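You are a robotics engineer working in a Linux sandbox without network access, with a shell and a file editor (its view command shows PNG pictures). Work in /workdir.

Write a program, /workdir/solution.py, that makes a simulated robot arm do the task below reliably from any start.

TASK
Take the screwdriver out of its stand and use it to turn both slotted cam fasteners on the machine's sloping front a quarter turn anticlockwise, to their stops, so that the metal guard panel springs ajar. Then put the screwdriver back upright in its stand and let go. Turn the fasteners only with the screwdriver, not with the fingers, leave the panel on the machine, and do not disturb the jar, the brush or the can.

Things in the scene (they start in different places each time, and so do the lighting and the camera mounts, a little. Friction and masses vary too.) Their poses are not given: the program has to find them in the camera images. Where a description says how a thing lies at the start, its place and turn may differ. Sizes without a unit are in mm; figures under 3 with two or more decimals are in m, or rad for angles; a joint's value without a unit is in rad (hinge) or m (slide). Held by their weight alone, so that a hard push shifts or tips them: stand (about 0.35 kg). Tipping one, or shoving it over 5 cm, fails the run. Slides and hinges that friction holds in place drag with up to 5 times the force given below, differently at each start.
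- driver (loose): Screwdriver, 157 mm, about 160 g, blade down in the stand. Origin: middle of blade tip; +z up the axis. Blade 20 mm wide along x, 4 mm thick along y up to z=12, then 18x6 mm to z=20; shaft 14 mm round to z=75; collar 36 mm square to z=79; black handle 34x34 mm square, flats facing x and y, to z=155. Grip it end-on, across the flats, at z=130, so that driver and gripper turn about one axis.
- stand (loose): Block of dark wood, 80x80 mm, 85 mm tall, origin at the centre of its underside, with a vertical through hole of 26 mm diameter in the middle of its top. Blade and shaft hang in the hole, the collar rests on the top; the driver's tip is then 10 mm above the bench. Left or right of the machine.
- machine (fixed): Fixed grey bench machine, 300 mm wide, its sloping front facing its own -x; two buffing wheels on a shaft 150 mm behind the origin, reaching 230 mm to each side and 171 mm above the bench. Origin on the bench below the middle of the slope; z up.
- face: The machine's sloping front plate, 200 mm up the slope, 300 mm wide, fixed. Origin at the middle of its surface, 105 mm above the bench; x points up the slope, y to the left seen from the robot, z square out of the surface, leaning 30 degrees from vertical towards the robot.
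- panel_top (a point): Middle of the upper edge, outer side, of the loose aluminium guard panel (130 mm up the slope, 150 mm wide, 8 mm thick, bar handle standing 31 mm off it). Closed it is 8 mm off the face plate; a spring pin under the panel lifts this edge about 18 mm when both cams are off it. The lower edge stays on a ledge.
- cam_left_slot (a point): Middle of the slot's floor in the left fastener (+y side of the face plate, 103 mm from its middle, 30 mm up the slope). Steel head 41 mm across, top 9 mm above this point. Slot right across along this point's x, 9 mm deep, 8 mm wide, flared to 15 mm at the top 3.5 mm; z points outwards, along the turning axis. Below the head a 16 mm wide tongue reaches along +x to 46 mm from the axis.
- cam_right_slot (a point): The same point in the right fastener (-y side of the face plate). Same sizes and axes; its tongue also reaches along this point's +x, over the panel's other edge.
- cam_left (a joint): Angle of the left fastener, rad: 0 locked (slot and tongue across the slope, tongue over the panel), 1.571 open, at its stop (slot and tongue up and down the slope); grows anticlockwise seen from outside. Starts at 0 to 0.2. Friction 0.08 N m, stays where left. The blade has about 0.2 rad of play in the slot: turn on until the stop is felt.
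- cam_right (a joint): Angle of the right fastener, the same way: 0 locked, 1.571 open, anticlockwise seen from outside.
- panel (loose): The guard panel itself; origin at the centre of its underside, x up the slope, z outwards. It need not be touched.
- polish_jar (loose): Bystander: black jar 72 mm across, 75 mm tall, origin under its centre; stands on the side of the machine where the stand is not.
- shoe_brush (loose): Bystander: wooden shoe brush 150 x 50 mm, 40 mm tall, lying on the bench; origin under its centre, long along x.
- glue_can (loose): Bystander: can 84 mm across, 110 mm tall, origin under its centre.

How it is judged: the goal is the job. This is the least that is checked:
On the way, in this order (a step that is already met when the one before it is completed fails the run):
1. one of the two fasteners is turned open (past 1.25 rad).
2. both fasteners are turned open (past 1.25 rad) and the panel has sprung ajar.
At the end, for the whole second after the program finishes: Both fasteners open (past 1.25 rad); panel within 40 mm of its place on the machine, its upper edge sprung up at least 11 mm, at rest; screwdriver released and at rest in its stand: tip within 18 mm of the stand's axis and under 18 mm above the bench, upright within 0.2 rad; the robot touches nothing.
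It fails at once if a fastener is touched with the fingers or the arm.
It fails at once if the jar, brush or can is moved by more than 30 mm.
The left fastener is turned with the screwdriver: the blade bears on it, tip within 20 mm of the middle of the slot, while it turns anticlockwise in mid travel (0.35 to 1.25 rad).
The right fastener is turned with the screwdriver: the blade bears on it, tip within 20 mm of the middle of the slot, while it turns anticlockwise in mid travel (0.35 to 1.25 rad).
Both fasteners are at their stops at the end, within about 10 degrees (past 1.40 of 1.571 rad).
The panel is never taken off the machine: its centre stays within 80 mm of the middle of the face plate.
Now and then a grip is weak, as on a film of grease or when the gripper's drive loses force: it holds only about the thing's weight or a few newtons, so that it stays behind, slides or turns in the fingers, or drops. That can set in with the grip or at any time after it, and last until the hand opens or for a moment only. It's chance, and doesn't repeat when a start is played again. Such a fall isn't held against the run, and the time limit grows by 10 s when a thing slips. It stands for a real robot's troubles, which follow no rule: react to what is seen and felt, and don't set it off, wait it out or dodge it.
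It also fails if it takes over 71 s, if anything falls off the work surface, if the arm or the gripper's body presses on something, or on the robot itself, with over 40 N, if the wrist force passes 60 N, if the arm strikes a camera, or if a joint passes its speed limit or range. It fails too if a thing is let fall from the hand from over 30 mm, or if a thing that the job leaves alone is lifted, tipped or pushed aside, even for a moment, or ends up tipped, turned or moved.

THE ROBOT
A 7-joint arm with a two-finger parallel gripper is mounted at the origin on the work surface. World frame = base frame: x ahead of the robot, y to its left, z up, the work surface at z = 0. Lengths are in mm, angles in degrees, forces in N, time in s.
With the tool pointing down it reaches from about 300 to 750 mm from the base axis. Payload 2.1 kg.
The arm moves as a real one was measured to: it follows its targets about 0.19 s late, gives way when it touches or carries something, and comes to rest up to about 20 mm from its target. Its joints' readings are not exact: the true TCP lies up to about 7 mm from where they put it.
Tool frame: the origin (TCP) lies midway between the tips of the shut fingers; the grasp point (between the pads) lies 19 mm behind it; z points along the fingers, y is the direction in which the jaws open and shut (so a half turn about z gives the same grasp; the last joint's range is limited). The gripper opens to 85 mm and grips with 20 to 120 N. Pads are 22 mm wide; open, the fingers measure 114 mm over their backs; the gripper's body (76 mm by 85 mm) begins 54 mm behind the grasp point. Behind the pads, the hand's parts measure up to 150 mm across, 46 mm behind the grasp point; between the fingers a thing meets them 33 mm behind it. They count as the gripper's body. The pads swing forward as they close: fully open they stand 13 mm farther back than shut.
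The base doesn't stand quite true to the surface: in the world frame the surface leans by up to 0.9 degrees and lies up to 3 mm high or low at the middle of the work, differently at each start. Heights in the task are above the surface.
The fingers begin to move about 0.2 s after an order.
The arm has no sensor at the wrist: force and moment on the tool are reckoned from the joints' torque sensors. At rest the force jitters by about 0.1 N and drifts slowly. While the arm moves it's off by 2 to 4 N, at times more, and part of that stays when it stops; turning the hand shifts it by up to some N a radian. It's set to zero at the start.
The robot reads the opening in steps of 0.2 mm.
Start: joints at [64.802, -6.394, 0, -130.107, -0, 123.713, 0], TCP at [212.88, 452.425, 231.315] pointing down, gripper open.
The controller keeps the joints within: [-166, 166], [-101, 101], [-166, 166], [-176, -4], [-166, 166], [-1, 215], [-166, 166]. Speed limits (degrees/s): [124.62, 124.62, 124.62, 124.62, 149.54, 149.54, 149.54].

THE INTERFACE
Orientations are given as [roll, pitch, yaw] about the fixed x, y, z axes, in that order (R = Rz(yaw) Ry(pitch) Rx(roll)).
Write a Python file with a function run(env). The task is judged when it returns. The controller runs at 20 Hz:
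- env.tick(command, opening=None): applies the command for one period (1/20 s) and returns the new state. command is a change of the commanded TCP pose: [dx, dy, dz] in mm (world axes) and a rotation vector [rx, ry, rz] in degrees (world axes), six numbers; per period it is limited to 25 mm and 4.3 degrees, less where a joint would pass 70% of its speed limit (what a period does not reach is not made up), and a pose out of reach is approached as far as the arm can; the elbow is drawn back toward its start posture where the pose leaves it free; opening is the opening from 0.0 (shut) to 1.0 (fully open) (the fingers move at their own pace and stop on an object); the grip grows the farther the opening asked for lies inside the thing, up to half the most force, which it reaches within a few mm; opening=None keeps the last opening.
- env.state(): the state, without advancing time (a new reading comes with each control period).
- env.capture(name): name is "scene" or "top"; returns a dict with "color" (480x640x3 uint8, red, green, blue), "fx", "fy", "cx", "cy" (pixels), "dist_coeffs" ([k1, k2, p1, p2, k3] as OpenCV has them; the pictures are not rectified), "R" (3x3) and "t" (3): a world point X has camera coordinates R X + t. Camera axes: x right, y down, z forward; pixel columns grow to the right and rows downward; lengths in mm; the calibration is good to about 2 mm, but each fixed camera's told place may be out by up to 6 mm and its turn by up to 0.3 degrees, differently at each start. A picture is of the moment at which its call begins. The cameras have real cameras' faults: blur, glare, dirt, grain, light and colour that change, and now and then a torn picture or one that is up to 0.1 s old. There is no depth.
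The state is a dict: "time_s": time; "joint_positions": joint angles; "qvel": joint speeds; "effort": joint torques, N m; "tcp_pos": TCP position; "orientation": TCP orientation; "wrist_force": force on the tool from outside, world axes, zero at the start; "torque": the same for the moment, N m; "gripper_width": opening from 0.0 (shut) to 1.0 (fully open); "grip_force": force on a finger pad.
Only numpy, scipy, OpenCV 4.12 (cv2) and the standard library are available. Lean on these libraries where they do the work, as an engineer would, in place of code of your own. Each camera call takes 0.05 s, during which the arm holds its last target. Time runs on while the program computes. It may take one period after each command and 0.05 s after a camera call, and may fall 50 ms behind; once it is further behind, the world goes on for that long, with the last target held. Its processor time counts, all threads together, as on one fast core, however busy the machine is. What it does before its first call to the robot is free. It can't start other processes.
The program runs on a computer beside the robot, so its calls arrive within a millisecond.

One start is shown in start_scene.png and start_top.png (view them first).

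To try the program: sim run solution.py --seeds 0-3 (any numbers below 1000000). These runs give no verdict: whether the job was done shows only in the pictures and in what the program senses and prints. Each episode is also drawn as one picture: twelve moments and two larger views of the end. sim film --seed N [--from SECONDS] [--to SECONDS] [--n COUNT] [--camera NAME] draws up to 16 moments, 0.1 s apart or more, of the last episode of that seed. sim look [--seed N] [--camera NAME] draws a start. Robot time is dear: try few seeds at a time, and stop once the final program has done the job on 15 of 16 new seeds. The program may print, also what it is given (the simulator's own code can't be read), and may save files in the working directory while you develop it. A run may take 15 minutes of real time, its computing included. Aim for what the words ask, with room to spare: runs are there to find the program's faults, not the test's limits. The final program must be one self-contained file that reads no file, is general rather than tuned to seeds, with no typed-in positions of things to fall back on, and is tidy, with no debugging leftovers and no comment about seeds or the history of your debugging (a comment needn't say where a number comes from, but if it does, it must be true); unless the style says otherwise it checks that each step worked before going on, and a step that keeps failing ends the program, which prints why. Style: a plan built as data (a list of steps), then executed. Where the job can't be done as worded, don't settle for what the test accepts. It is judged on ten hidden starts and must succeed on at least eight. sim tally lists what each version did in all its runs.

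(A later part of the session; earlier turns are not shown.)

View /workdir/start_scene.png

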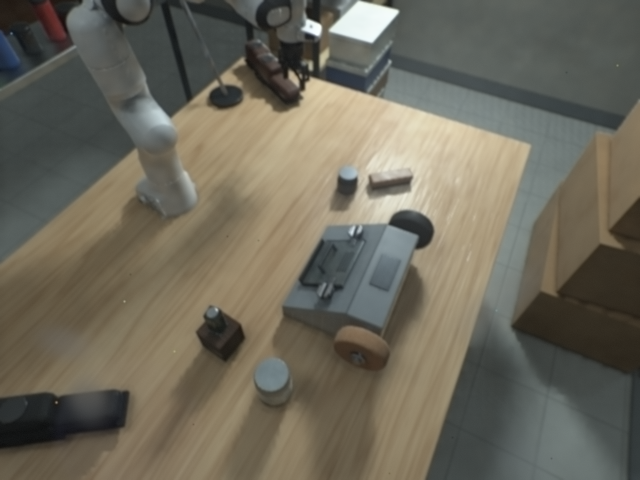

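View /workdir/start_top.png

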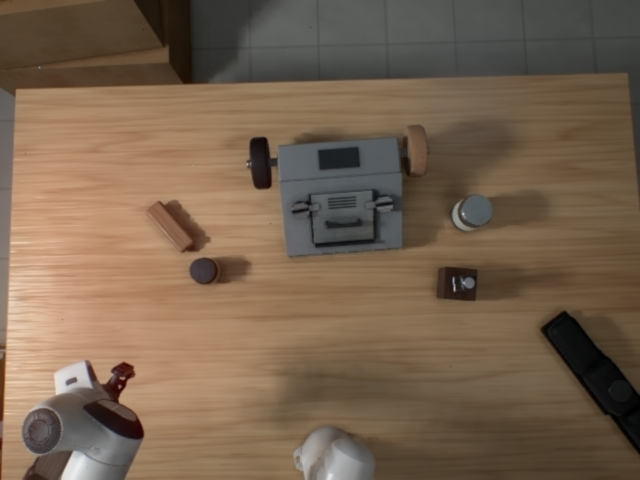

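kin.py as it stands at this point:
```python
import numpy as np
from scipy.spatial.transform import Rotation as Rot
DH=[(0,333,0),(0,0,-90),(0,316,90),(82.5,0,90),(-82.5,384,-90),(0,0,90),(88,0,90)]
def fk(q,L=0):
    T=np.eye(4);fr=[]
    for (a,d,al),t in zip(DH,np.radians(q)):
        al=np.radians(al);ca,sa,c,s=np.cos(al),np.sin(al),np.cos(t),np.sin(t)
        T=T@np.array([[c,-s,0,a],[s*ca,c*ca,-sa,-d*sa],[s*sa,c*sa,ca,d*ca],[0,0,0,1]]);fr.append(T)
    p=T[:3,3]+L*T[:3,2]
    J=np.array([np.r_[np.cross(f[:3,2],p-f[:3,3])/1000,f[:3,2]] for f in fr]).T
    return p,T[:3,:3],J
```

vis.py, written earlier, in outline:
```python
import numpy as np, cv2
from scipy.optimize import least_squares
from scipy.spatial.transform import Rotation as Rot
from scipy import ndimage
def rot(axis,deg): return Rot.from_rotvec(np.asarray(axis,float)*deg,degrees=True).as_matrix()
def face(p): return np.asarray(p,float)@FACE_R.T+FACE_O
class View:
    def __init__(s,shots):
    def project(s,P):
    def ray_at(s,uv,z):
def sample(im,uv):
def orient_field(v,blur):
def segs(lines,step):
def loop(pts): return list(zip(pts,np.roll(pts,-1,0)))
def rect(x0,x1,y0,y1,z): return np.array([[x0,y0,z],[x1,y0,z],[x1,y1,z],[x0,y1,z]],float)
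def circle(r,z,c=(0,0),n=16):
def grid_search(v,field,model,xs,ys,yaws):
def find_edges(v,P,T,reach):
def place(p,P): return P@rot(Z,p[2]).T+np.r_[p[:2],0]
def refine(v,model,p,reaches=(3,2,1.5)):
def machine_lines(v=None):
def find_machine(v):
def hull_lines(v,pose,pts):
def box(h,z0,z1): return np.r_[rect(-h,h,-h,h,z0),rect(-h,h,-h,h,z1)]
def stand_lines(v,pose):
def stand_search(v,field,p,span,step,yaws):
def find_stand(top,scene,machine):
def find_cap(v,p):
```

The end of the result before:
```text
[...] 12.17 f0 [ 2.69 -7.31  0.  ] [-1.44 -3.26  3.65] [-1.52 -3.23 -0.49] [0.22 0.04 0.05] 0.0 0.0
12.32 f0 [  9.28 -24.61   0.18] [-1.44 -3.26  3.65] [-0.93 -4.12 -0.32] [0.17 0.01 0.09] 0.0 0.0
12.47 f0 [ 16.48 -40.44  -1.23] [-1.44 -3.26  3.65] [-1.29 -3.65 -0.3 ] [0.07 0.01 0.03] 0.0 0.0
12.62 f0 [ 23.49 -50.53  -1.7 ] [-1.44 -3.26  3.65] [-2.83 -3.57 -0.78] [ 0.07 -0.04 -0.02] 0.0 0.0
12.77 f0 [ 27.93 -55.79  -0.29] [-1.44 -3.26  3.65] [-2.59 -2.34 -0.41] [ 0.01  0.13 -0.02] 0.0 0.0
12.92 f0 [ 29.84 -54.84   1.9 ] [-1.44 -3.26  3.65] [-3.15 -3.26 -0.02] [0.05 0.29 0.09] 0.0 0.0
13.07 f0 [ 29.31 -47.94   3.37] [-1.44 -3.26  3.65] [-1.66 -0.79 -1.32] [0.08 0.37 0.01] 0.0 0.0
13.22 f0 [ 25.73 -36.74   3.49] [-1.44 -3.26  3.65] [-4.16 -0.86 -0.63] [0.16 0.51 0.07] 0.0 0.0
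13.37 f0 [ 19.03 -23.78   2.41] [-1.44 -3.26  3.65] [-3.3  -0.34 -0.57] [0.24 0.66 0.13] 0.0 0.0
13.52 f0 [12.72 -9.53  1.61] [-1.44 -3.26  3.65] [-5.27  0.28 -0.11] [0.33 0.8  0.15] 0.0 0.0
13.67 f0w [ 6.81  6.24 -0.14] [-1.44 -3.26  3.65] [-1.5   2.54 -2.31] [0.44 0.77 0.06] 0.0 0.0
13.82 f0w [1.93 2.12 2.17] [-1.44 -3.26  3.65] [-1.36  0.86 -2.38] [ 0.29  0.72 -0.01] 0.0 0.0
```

```bash
cd /workdir; cat > id1.py <<'E'
from kin import *; import pickle,sys
from scipy.optimize import least_squares
from vis import rot,face,place,X,Y,Z
np.set_printoptions(precision=2,suppress=True,linewidth=200)
q0=np.array([64.802,-6.394,0,-130.107,0,123.713,0])
def ik(p,R,q):
    for _ in range(200):
        pp,RR,J=fk(q,280.4); e=np.r_[(p-pp)/1000,Rot.from_matrix(R@RR.T).as_rotvec()]; Ji=np.linalg.pinv(J)
        q=q+np.degrees(Ji@e*0.3)+0.05*(np.eye(7)-Ji@J)@(q0-q)
    return q
for m in ([510,0,0],[510,100,-12],[510,-100,12],[510,-100,-12],[620,0,0]):
  for y in (103,-103):
    for h in (20,60):
        R=rot(Z,m[2])@rot(Y,-30)@rot(Z,-90)@rot(X,180)
        print(m,y,h,ik(place(np.array(m),face([30,y,h]))-111*R[:,2],R,np.array([0,-20,0,-140,0,140,90.])).round())
d=pickle.load(open('data/e1_587.pkl','rb'));L=[l for l in d['log'] if l['time_s']<12.8]
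q=np.array([l['joint_positions'] for l in L]);qv=np.array([l['qvel'] for l in L]);qa=np.gradient(qv,0.05,axis=0)
Js=np.array([fk(k,280.4)[2] for k in q])
for dl in (0,1,2):
    e=np.array([np.r_[(L[max(i-dl,0)]['cp']-l['tcp_pos'])/1000,Rot.from_matrix(L[max(i-dl,0)]['cR']@l['R'].T).as_rotvec()] for i,l in enumerate(L)])
    W=np.array([1000]*3+[300]*3); ok=(abs(qv)>0.3).sum(1)>=4
    def f(x): return ((np.einsum('nij,nj->ni',Js,np.radians(x[:7]*np.tanh(qv/0.3)+x[7:14]*qv+x[14:21]*qa+x[21:28]))-e)*W)[ok].ravel()
    r=least_squares(f,np.zeros(28),loss='soft_l1');print(dl,np.sqrt(np.mean(r.fun**2)));print(r.x.reshape(4,7)*np.array([1,1,100,1])[:,None])
E
python3 id1.py
```

```text
[510, 0, 0] 103 20 [  -8.  -27.   26. -161.   10.  165.   99.]
[510, 0, 0] 103 60 [  -4.  -35.   22. -161.   10.  157.   99.]
[510, 0, 0] -103 20 [  -5.  -25.   -9. -161.   12.  165.   65.]
[510, 0, 0] -103 60 [  -8.  -33.   -7. -161.    9.  157.   68.]
[510, 100, -12] 103 20 [  23.  -12.    4. -145.  -38.  151.  160.]
[510, 100, -12] 103 60 [   9.  -20.   21. -146.  -25.  148.  150.]
[510, 100, -12] -103 20 [ -17.  -34.   25. -166.   13.  163.   98.]
[510, 100, -12] -103 60 [ -13.  -42.   20. -166.   11.  154.  100.]
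[510, -100, 12] 103 20 [   2.  -32.   -4. -166.   16.  163.   62.]
[510, -100, 12] 103 60 [  -0.  -40.   -4. -166.   13.  154.   64.]
[510, -100, 12] -103 20 [  13.  -16.  -40. -146.   21.  155.   32.]
[510, -100, 12] -103 60 [   6.  -23.  -36. -147.   13.  150.   38.]
[510, -100, -12] 103 20 [ -18.  -24.   23. -159.    3.  165.  105.]
[510, -100, -12] 103 60 [ -14.  -32.   19. -159.    4.  158.  104.]
[510, -100, -12] -103 20 [ -14.  -24.  -11. -160.    9.  165.   69.]
[510, -100, -12] -103 60 [ -17.  -32.   -9. -160.    5.  158.   72.]
[620, 0, 0] 103 20 [  23.   -6.  -14. -141.  -22.  164.  119.]
[620, 0, 0] 103 60 [  13.  -12.   -3. -143.  -17.  160.  115.]
[620, 0, 0] -103 20 [  18.   -6.  -28. -142.   10.  166.   70.]
[620, 0, 0] -103 60 [   9.  -13.  -21. -144.    4.  160.   74.]
0 4.09515797532713
[[ 0.24  0.41  0.03  0.31  0.71 -0.02  1.07]
 [ 0.17  0.22  0.19  0.23  0.16  0.26  0.19]
 [ 0.35  2.19  0.7   1.81  0.4   1.45  0.48]
 [ 0.42 -0.59 -0.39 -0.27 -0.06 -0.14  0.21]]
1 3.2668301430151194
[[ 0.3   0.33  0.05  0.25  0.67  0.02  1.04]
 [ 0.12  0.18  0.14  0.18  0.12  0.21  0.14]
 [-0.01  1.63  0.13  1.26  0.11  0.96 -0.06]
 [ 0.46 -0.57 -0.39 -0.24 -0.04 -0.14  0.18]]
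2 2.9029988875596144
[[ 0.3   0.23  0.05  0.19  0.63  0.07  1.  ]
 [ 0.07  0.14  0.09  0.14  0.07  0.16  0.09]
 [-0.19  1.22 -0.28  0.85 -0.16  0.61 -0.47]
 [ 0.5  -0.53 -0.42 -0.2  -0.04 -0.15  0.17]]
```

```bash
cd /workdir; cat > tune.py <<'E'
import numpy as np, itertools
G=np.array(list(itertools.product([0,.5,1,1.5,2],[0,.04,.08,.12,.16],[.1,.15,.2,.3,.4,.5])))
kp,kd,ki=G.T; tot=0
for T,M,f in ((.18,.016,3),(.12,.016,2),(.13,.002,4),(.14,.008,5),(.14,.008,1)):
  for off in (3,8):
    x=np.zeros(len(G))+off;v=x*0;I=x*0;u=[x*0,x*0];c=0
    for k in range(50):
        I=I-ki*x; u.append(I-kp*x-kd*v)
        for j in range(50):
            uu=u[-3]+(u[-2]-u[-3])*min(1,(j+25)/50) if j<25 else u[-2]+(u[-1]-u[-2])*(j-25)/50
            a=(uu+off-x-T*v)/M; v2=v+a*.001; v=np.sign(v2)*np.maximum(abs(v2)-f/M*.001,0); x=x+v*.001
        if k>=10: c=c+x*x
    tot=tot+c/400
for i in np.argsort(tot)[:12]: print(G[i],np.sqrt(tot[i]).round(2))
print(np.sqrt(tot[0]))
E
python3 tune.py
```

```text
[1.5  0.16 0.3 ] 0.16
[1.5  0.12 0.3 ] 0.18
[2.   0.16 0.4 ] 0.22
[1.5  0.12 0.4 ] 0.24
[1.5  0.16 0.4 ] 0.25
[2.   0.12 0.3 ] 0.26
[2.   0.16 0.5 ] 0.26
[2.   0.16 0.3 ] 0.27
[2.   0.12 0.4 ] 0.27
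[1.   0.08 0.3 ] 0.27
[1.   0.12 0.3 ] 0.27
[1.5  0.08 0.3 ] 0.29
1.4017722830970143
```

```bash
cd /workdir; cat > arm0.py <<'E'
import pickle
from collections import deque
def down(yaw): return rot(Z,yaw)@rot(X,180)
def rv(R): return Rot.from_matrix(R).as_rotvec(degrees=True)
def ex(v): return Rot.from_rotvec(v,degrees=True).as_matrix()
class Arm:
    def __init__(s,env):
        s.env=env; s.log=[]; s.read(env.state()); s.gp,s.gR=s.p.copy(),s.R.copy(); s.cp,s.cR=s.p.copy(),s.R.copy(); s.I=np.zeros(6); s.e=np.zeros(6); s.fb=np.zeros(6); s.tag=''; s.gain=0
        s.past=deque([(s.gp,s.gR)]*4,4)
    def read(s,st):
        s.st=st; s.p=np.array(st['tcp_pos']); s.R=Rot.from_euler('xyz',st['orientation'],degrees=True).as_matrix()
    def tick(s,op=None):
        rp,rR=s.past[0]
        e=np.r_[rp-s.p,rv(rR@s.R.T)]
        s.I=np.clip(s.I+s.gain*0.25*e,-np.r_[20,20,20,4,4,4],np.r_[20,20,20,4,4,4])
        s.fb=s.I+s.gain*(e+np.r_[1.8,1.8,1.8,1,1,1]*(e-s.e)); s.e=e
        s.past.append((s.gp,s.gR))
        p,R=s.gp+s.fb[:3],ex(s.fb[3:])@s.gR
        s.read(s.env.tick(np.r_[p-s.cp,rv(R@s.cR.T)],op)); s.cp,s.cR=p,R
        s.log.append(dict(s.st,gp=s.gp.copy(),gR=s.gR.copy(),cp=p,cR=R,R=s.R,tag=s.tag,e=e))
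    def move(s,p,R,v=350,w=65,gain=0):
        s.gain=gain
        p0,R0=s.gp,s.gR; d=rv(R@R0.T); n=int(20*1.5*max(np.linalg.norm(p-p0)/v,np.linalg.norm(d)/w,.4))
        for k in range(1,n+1):
            u=k/n;u=u*u*(3-2*u); s.gp=p0+u*(p-p0); s.gR=ex(u*d)@R0; s.tick()
    def wait(s,n,op=None,gain=0):
        s.gain=gain
        for _ in range(n): s.tick(op)
E
cat > e2_body.py <<'E'
def run(env):
    a=Arm(env); shots=[]
    def look(tag,n=2):
        d={k:[env.capture(k) for _ in range(n)] for k in ('top','scene')}; d['st']=dict(env.state()); d['tag']=tag; shots.append(d); return d
    d=look('start',3); v,w=View(d['top']),View(d['scene'])
    m,_=find_machine(v); s=find_stand(v,w,m); c=find_cap(v,s[0]); ya,sc=handle_yaw(v,c); yaw=ya[sc.argmax()]
    c=c+0.35*(s[1]-s[0])[:2]
    def go(tag,p,R,n=14,**k):
        a.tag=tag; a.move(np.array(p,float),R,**k); a.tag=tag+'w'; a.wait(3,gain=a.gain); a.tag=tag+'s'; a.wait(n,gain=1); a.wait(2)
        print(tag,(a.p-a.gp).round(1),rv(a.R@a.gR.T).round(1),'bias',a.I.round(1),'F',a.st['wrist_force'].round(1),a.st['torque'].round(2),a.st['joint_positions'].round())
    go('above',[*c,200],down(yaw)); look('above')
    go('grasp',[*c,121],down(yaw),v=150,gain=.5); look('grasp')
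    a.tag='close'; a.wait(20,0.0); print('width',a.st['gripper_width']*85,a.st['grip_force'],a.st['wrist_force']); look('closed')
    go('lift',[*c,240],down(yaw),v=150,gain=.5); look('lift'); print('width',a.st['gripper_width']*85)
    Rm=rot(Z,m[2]); sd=np.sign(c[1]-m[1])
    for tag,tip,tilt,ps in (('side',[20,sd*230,210],30,-90),('c1h',face([30,sd*103,85]),30,-90),('c1',face([30,sd*103,45]),30,-90),('c2h',face([30,-sd*103,85]),30,-90),('c2',face([30,-sd*103,45]),30,-90),('c20',face([30,-sd*103,45]),30,0)):
        R=Rm@rot(Y,-tilt)@down(ps); go(tag,place(m,np.array(tip,float))-111*R[:,2],R,v=200,gain=0); look(tag)
    a.tag='touch'; a.gain=0; F0=a.st['wrist_force']
    for k in range(80):
        a.gp=a.gp+R[:,2]*0.75; a.tick()
        if (F0-a.st['wrist_force'])@R[:,2]>12: break
    a.wait(10); look('touch')
    pickle.dump(dict(log=a.log,shots=shots,m=m,s=s),open('/workdir/data/e2_%d.pkl'%m[0],'wb'))
E
cat vis.py arm0.py e2_body.py > e2.py; sim run e2.py --seeds 3-6
```

```text
seed 3: ran (28.22 s, 0.42 s of it while the program computed)
  peaks (forces smoothed over 0.04 s; joint_speed as a share of its limit): {'wrist_N': 12.06, 'joint_speed': 0.46}
  printed:
    [1.41, 0.69, 0.65, 0.44, 0.37, 0.3] above [-0.7  3.5 -1. ] [ 0.3  0.1 -0.3] bias [ 2.   3.8  1.9  0.4  0.2 -0.3] F [-0.1 -4.1 -2.9] [-0.18  0.21 -0.15] [  45.    8.   -8. -117.    2.  125.   46.]
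    grasp [-0.  0. -0.] [0.1 0.  0. ] bias [-3.1 -1.1  4.8  1.1 -0.2  0.7] F [-1.4 -1.7 -1.2] [-0.04  0.23 -0.09] [  41.   14.   -4. -121.    2.  136.   46.]
    width 33.162939110070255 60.364530086517334 [-0.52401108 -1.12865264 -0.7529984 ]
    lift [-0.9 -0.6  0.5] [-0.1  0.2  0. ] bias [-0.3 -1.7  5.4 -0.5  0.  -0.8] F [ 0.5 -2.7 -4.4] [-0.09  0.14 -0.09] [  39.    5.   -2. -115.    0.  120.   47.]
    width 33.162939110070255
    side [-1.2 -1.7  0.8] [ 0.1 -0.5 -0.3] bias [-1.7 -1.5  9.2  0.4 -1.1 -0.3] F [-2.5 -3.5 -5.5] [-0.    1.54 -0.2 ] [  20.  -24.    8. -147.  -19.  149.  130.]
    c1h [-1.   0.8 -1.1] [ 0.3 -0.2  0.1] bias [ 0.7 -0.   9.8  0.7 -1.3  0.6] F [-2.5 -2.6 -5.2] [ 0.07  1.47 -0.16] [  16.  -38.   -5. -161.  -17.  152.  113.]
    c1 [0.6 0.1 0.5] [-0.  -0.1  0. ] bias [ 8.3  0.6  8.8  0.5 -1.5  0.6] F [-3.5 -3.5 -5.4] [ 0.03  1.57 -0.21] [  12.  -30.   -2. -161.  -15.  160.  112.]
    c2h [-1.1 -0.8  2. ] [ 0.1  0.1 -0. ] bias [-1.3 -0.9  7.9  0.3 -0.9  0.5] F [-0.  -2.8 -3. ] [-0.04  1.3  -0.07] [   2.  -37.  -21. -158.   -5.  152.   73.]
    c2 [1.6 0.1 0.9] [-0.1 -0.4 -0. ] bias [ 6.  -2.   8.1  0.1 -1.2  0.4] F [-1.4 -3.1 -3.1] [-0.03  1.41 -0.12] [   1.  -28.  -19. -158.    3.  161.   67.]
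    c20 [1.2 1.8 2. ] [ 0.  -0.2  0.1] bias [-3.   1.5  8.   0.1 -0.5  0.8] F [ 1.5 -1.7 -2.6] [-0.04  1.3  -0.1 ] [   7.  -29.  -25. -158.   -5.  160.  -17.]
seed 4: ran (31.69 s, 0.34 s of it while the program computed)
  peaks (forces smoothed over 0.04 s; joint_speed as a share of its limit): {'wrist_N': 4.14, 'joint_speed': 0.43}
  printed:
    [1.4, 0.72, 0.72, 0.42, 0.24, 0.06] above [ 0.4  0.1 -1.9] [0.4 0.4 0.3] bias [ 0.4 -1.5  1.5  0.2  0.2  0.5] F [1.8 4.4 0.8] [ 0.65 -0.16 -0.15] [ -11.    8.  -23. -118.    4.  125.  -38.]
    grasp [ 0.9  0.6 -0.8] [ 0.2 -0.3  0. ] bias [-2.1  1.5  4.4  0.1 -0.6  0.2] F [2.1 2.6 1.3] [ 0.38 -0.15 -0.05] [ -22.   14.  -12. -122.    5.  136.  -38.]
    width 33.858665105386414 3.7338001281023026 [ 2.83819122  3.72336664 -0.09357345]
    lift [-0.9  0.7  0.5] [ 0.1  0.2 -0. ] bias [-3.  -1.7  2.2 -0.5  1.  -0.9] F [1.8 3.9 1.2] [ 0.58 -0.11 -0.13] [ -29.    5.   -5. -115.    0.  120.  -35.]
    width 0.0
    side [-1.4 -0.6  1.2] [-0.  -0.5 -0.2] bias [-3.3  2.5  4.6  0.9 -0.7 -0.8] F [6.7 7.3 0.7] [ 1.43 -0.05  0.15] [ -26.  -24.    7. -148.   17.  154.   68.]
    c1h [-1.5 -0.9 -0.2] [-0.1 -0.1 -0.1] bias [-0.4 -0.   4.8  0.3 -1.2 -0.7] F [6.1 4.7 1.4] [ 1.07 -0.01  0.02] [ -17.  -31.   15. -156.    9.  156.   91.]
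    c1 [ 0.5  1.2 -0.3] [ 0.  -0.   0.1] bias [ 6.1  1.7  3.8  0.6 -1.4 -0.5] F [6.2 6.  0.7] [1.22 0.01 0.08] [ -14.  -23.   12. -155.    3.  163.   96.]
    c2h [1.4 0.1 0.3] [-0.   0.2 -0. ] bias [ 0.7  0.9  1.4  0.5 -0.4 -0.7] F [6.4 7.2 0.9] [ 1.4  -0.06  0.12] [  -6.  -18.   28. -142.  -14.  150.  133.]
    c2 [1.9 0.5 0.1] [ 0.2 -0.2  0.1] bias [ 2.5  1.6  2.7  0.6 -0.9 -0.6] F [6.  7.9 2.7] [ 1.59 -0.08  0.18] [  -3.  -11.   22. -141.  -25.  155.  141.]
    c20 [ 1.  -0.1  0.6] [-0.1 -0.1  0.2] bias [-1.  -0.1  2.2 -0.1  0.7 -0.3] F [ 0.6  5.5 -2.1] [1.14 0.97 0.17] [  12.  -10.    7. -140.  -31.  154.   55.]
seed 5: ran (28.88 s, 0.38 s of it while the program computed)
  peaks (forces smoothed over 0.04 s; joint_speed as a share of its limit): {'wrist_N': 13.11, 'joint_speed': 0.4}
  printed:
    [1.47, 0.67, 0.62, 0.42, 0.37, 0.14] above [ 0.  -1.6 -0.2] [-0.1  0.1 -0. ] bias [ 3.4 -3.2  0.9  0.3 -0.5  0.3] F [ 4.8 -4.4  1.7] [-0.88 -1.42 -1.11] [ -18.   -3.  -23. -131.   -2.  128.    1.]
    grasp [ 0.7  0.9 -0.5] [ 0.2 -0.3 -0.1] bias [-1.8  1.8  4.3  0.2 -0.9  0.6] F [ 6.2 -3.2  0.2] [-0.88 -1.73 -1.33] [ -28.    5.  -13. -135.    2.  140.   -2.]
    width 33.162939110070255 59.637211561203 [ 4.9598591  -3.7691584  -1.88199806]
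    lift [-0.9  0.8  0.4] [0.1 0.2 0. ] bias [-2.4 -2.   4.6 -0.3  0.8 -0.8] F [ 6.  -3.8 -0.3] [-0.89 -1.74 -1.31] [ -36.   -6.   -5. -128.   -1.  122.    0.]
    width 33.162939110070255
    side [-1.5  0.9  0.3] [-0.1 -0.3 -0.1] bias [-2.8  1.9  8.   0.2 -0.7  0.4] F [-0.5 -5.8 -0.9] [-0.75  1.1  -1.8 ] [ -28.  -19.    3. -143.   23.  151.   53.]
    c1h [-1.7 -0.9 -0.5] [-0.2 -0.1 -0.1] bias [ 0.9 -0.1  7.6  0.3 -1.2 -0.7] F [-1.1 -5.2  0.1] [-0.57  0.96 -1.52] [ -19.  -31.    9. -156.   16.  155.   72.]
    c1 [ 1.5  0.8 -0.2] [ 0.1 -0.   0.1] bias [ 6.8 -0.   7.   0.3 -1.6 -0.6] F [ 1.  -5.5 -1.1] [-0.74  0.9  -1.83] [ -14.  -22.    5. -155.   13.  163.   75.]
    c2h [0.4 0.3 1.8] [-0.1  0.1 -0. ] bias [-1.5 -0.2  7.5  0.4 -0.9 -0.7] F [ 0.4 -5.5  0.5] [-0.61  0.53 -1.72] [  -6.  -26.   23. -150.   -2.  154.  114.]
    c2 [1.9 0.6 1.2] [ 0.1 -0.3  0.1] bias [ 6.4  1.9  7.2  0.8 -1.2 -0.5] F [ 1.  -7.4  0.2] [-0.95  0.49 -2.37] [  -6.  -19.   21. -150.  -11.  161.  121.]
    c20 [ 1.2 -0.6 -0.1] [-0.2  0.2  0.1] bias [ 2.2  1.6  4.7  0.2  0.  -0. ] F [ 0.4 -3.8 -1.1] [-1.05  1.05 -0.29] [  11.  -17.    3. -149.  -25.  158.   40.]
seed 6: ran (28.93 s, 0.33 s of it while the program computed)
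  peaks (forces smoothed over 0.04 s; joint_speed as a share of its limit): {'wrist_N': 12.28, 'joint_speed': 0.51}
  printed:
    [1.19, 0.83, 0.55, 0.35, 0.3, 0.29] above [-2.8  5.5 -1.1] [ 0.1  0.2 -0.1] bias [ 2.2  5.8  0.9  0.6 -0.   0.1] F [ 1.2 -0.9 -0.9] [-0.   -0.17  0.36] [  46.    5.   -9. -121.    1.  126.   12.]
    grasp [-0.   0.5 -0.1] [ 0.2  0.  -0. ] bias [-4.1 -0.3  4.7  1.1  0.1  0.5] F [ 1.5 -2.9 -1. ] [-0.23 -0.22  0.39] [  41.   12.   -5. -126.    2.  137.   11.]
    width 35.71393442622951 56.968389339745045 [ 1.19565284 -2.75362922 -0.39926278]
    lift [-1.2 -0.5  0.4] [-0.1  0.2  0. ] bias [ 0.3 -1.6  5.2 -0.7 -0.1 -0.8] F [ 0.8 -1.9 -0.2] [-0.53  0.    0.24] [  39.    2.   -2. -119.    0.  120.   12.]
    width 35.71393442622951
    side [0.8 0.7 0.5] [ 0.  -0.  -0.3] bias [ 6.2  2.2  7.6  1.  -1.5 -0. ] F [-3.1 -8.9 -0.4] [-1.39  1.83  0.77] [  26.   -4.    3. -126.  -27.  144.  142.]
    c1h [-2.4 -0.1  0.9] [ 0.2 -0.1 -0.1] bias [-2.   0.9  7.1  1.3 -1.3  0.5] F [ -1.3 -10.2  -1.7] [-1.82  1.44  0.59] [  20.  -20.   -2. -146.  -24.  153.  129.]
    c1 [ 2.   0.3 -0.8] [-0.2 -0.1  0.2] bias [ 5.9  1.9  8.2  1.  -1.4 -0.4] F [-0.6 -7.  -0.5] [-1.03  1.39  0.39] [  13.  -12.    3. -144.  -25.  159.  130.]
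    c2h [-4.9  0.2 -1.5] [0.2 0.4 0. ] bias [-4.   0.1  5.6  0.5 -0.9  0.6] F [-2.5 -8.  -0.5] [-1.25  1.67  0.61] [   7.  -27.  -15. -153.   -9.  156.   92.]
    c2 [ 1.4 -0.9 -0.5] [-0. -0. -0.] bias [ 6.4 -2.2  8.4  0.1 -1.5  0.4] F [-1.1 -7.3  0.6] [-0.94  1.53  0.41] [   4.  -18.  -11. -151.   -3.  164.   88.]
    c20 [1.5 3.2 1.1] [ 0.  -0.3  0.3] bias [-3.   0.9  8.1  0.  -0.4  0.7] F [ 0.2 -4.6  1.4] [-1.24  1.36  0.21] [  10.  -19.  -17. -151.   -9.  164.    2.]
seed 3 drawn, picture: /workdir/pics/film_18_3.png
seed 4 drawn, picture: /workdir/pics/film_18_4.png
seed 5 drawn, picture: /workdir/pics/film_18_5.png
seed 6 drawn, picture: /workdir/pics/film_18_6.png
4 run
```

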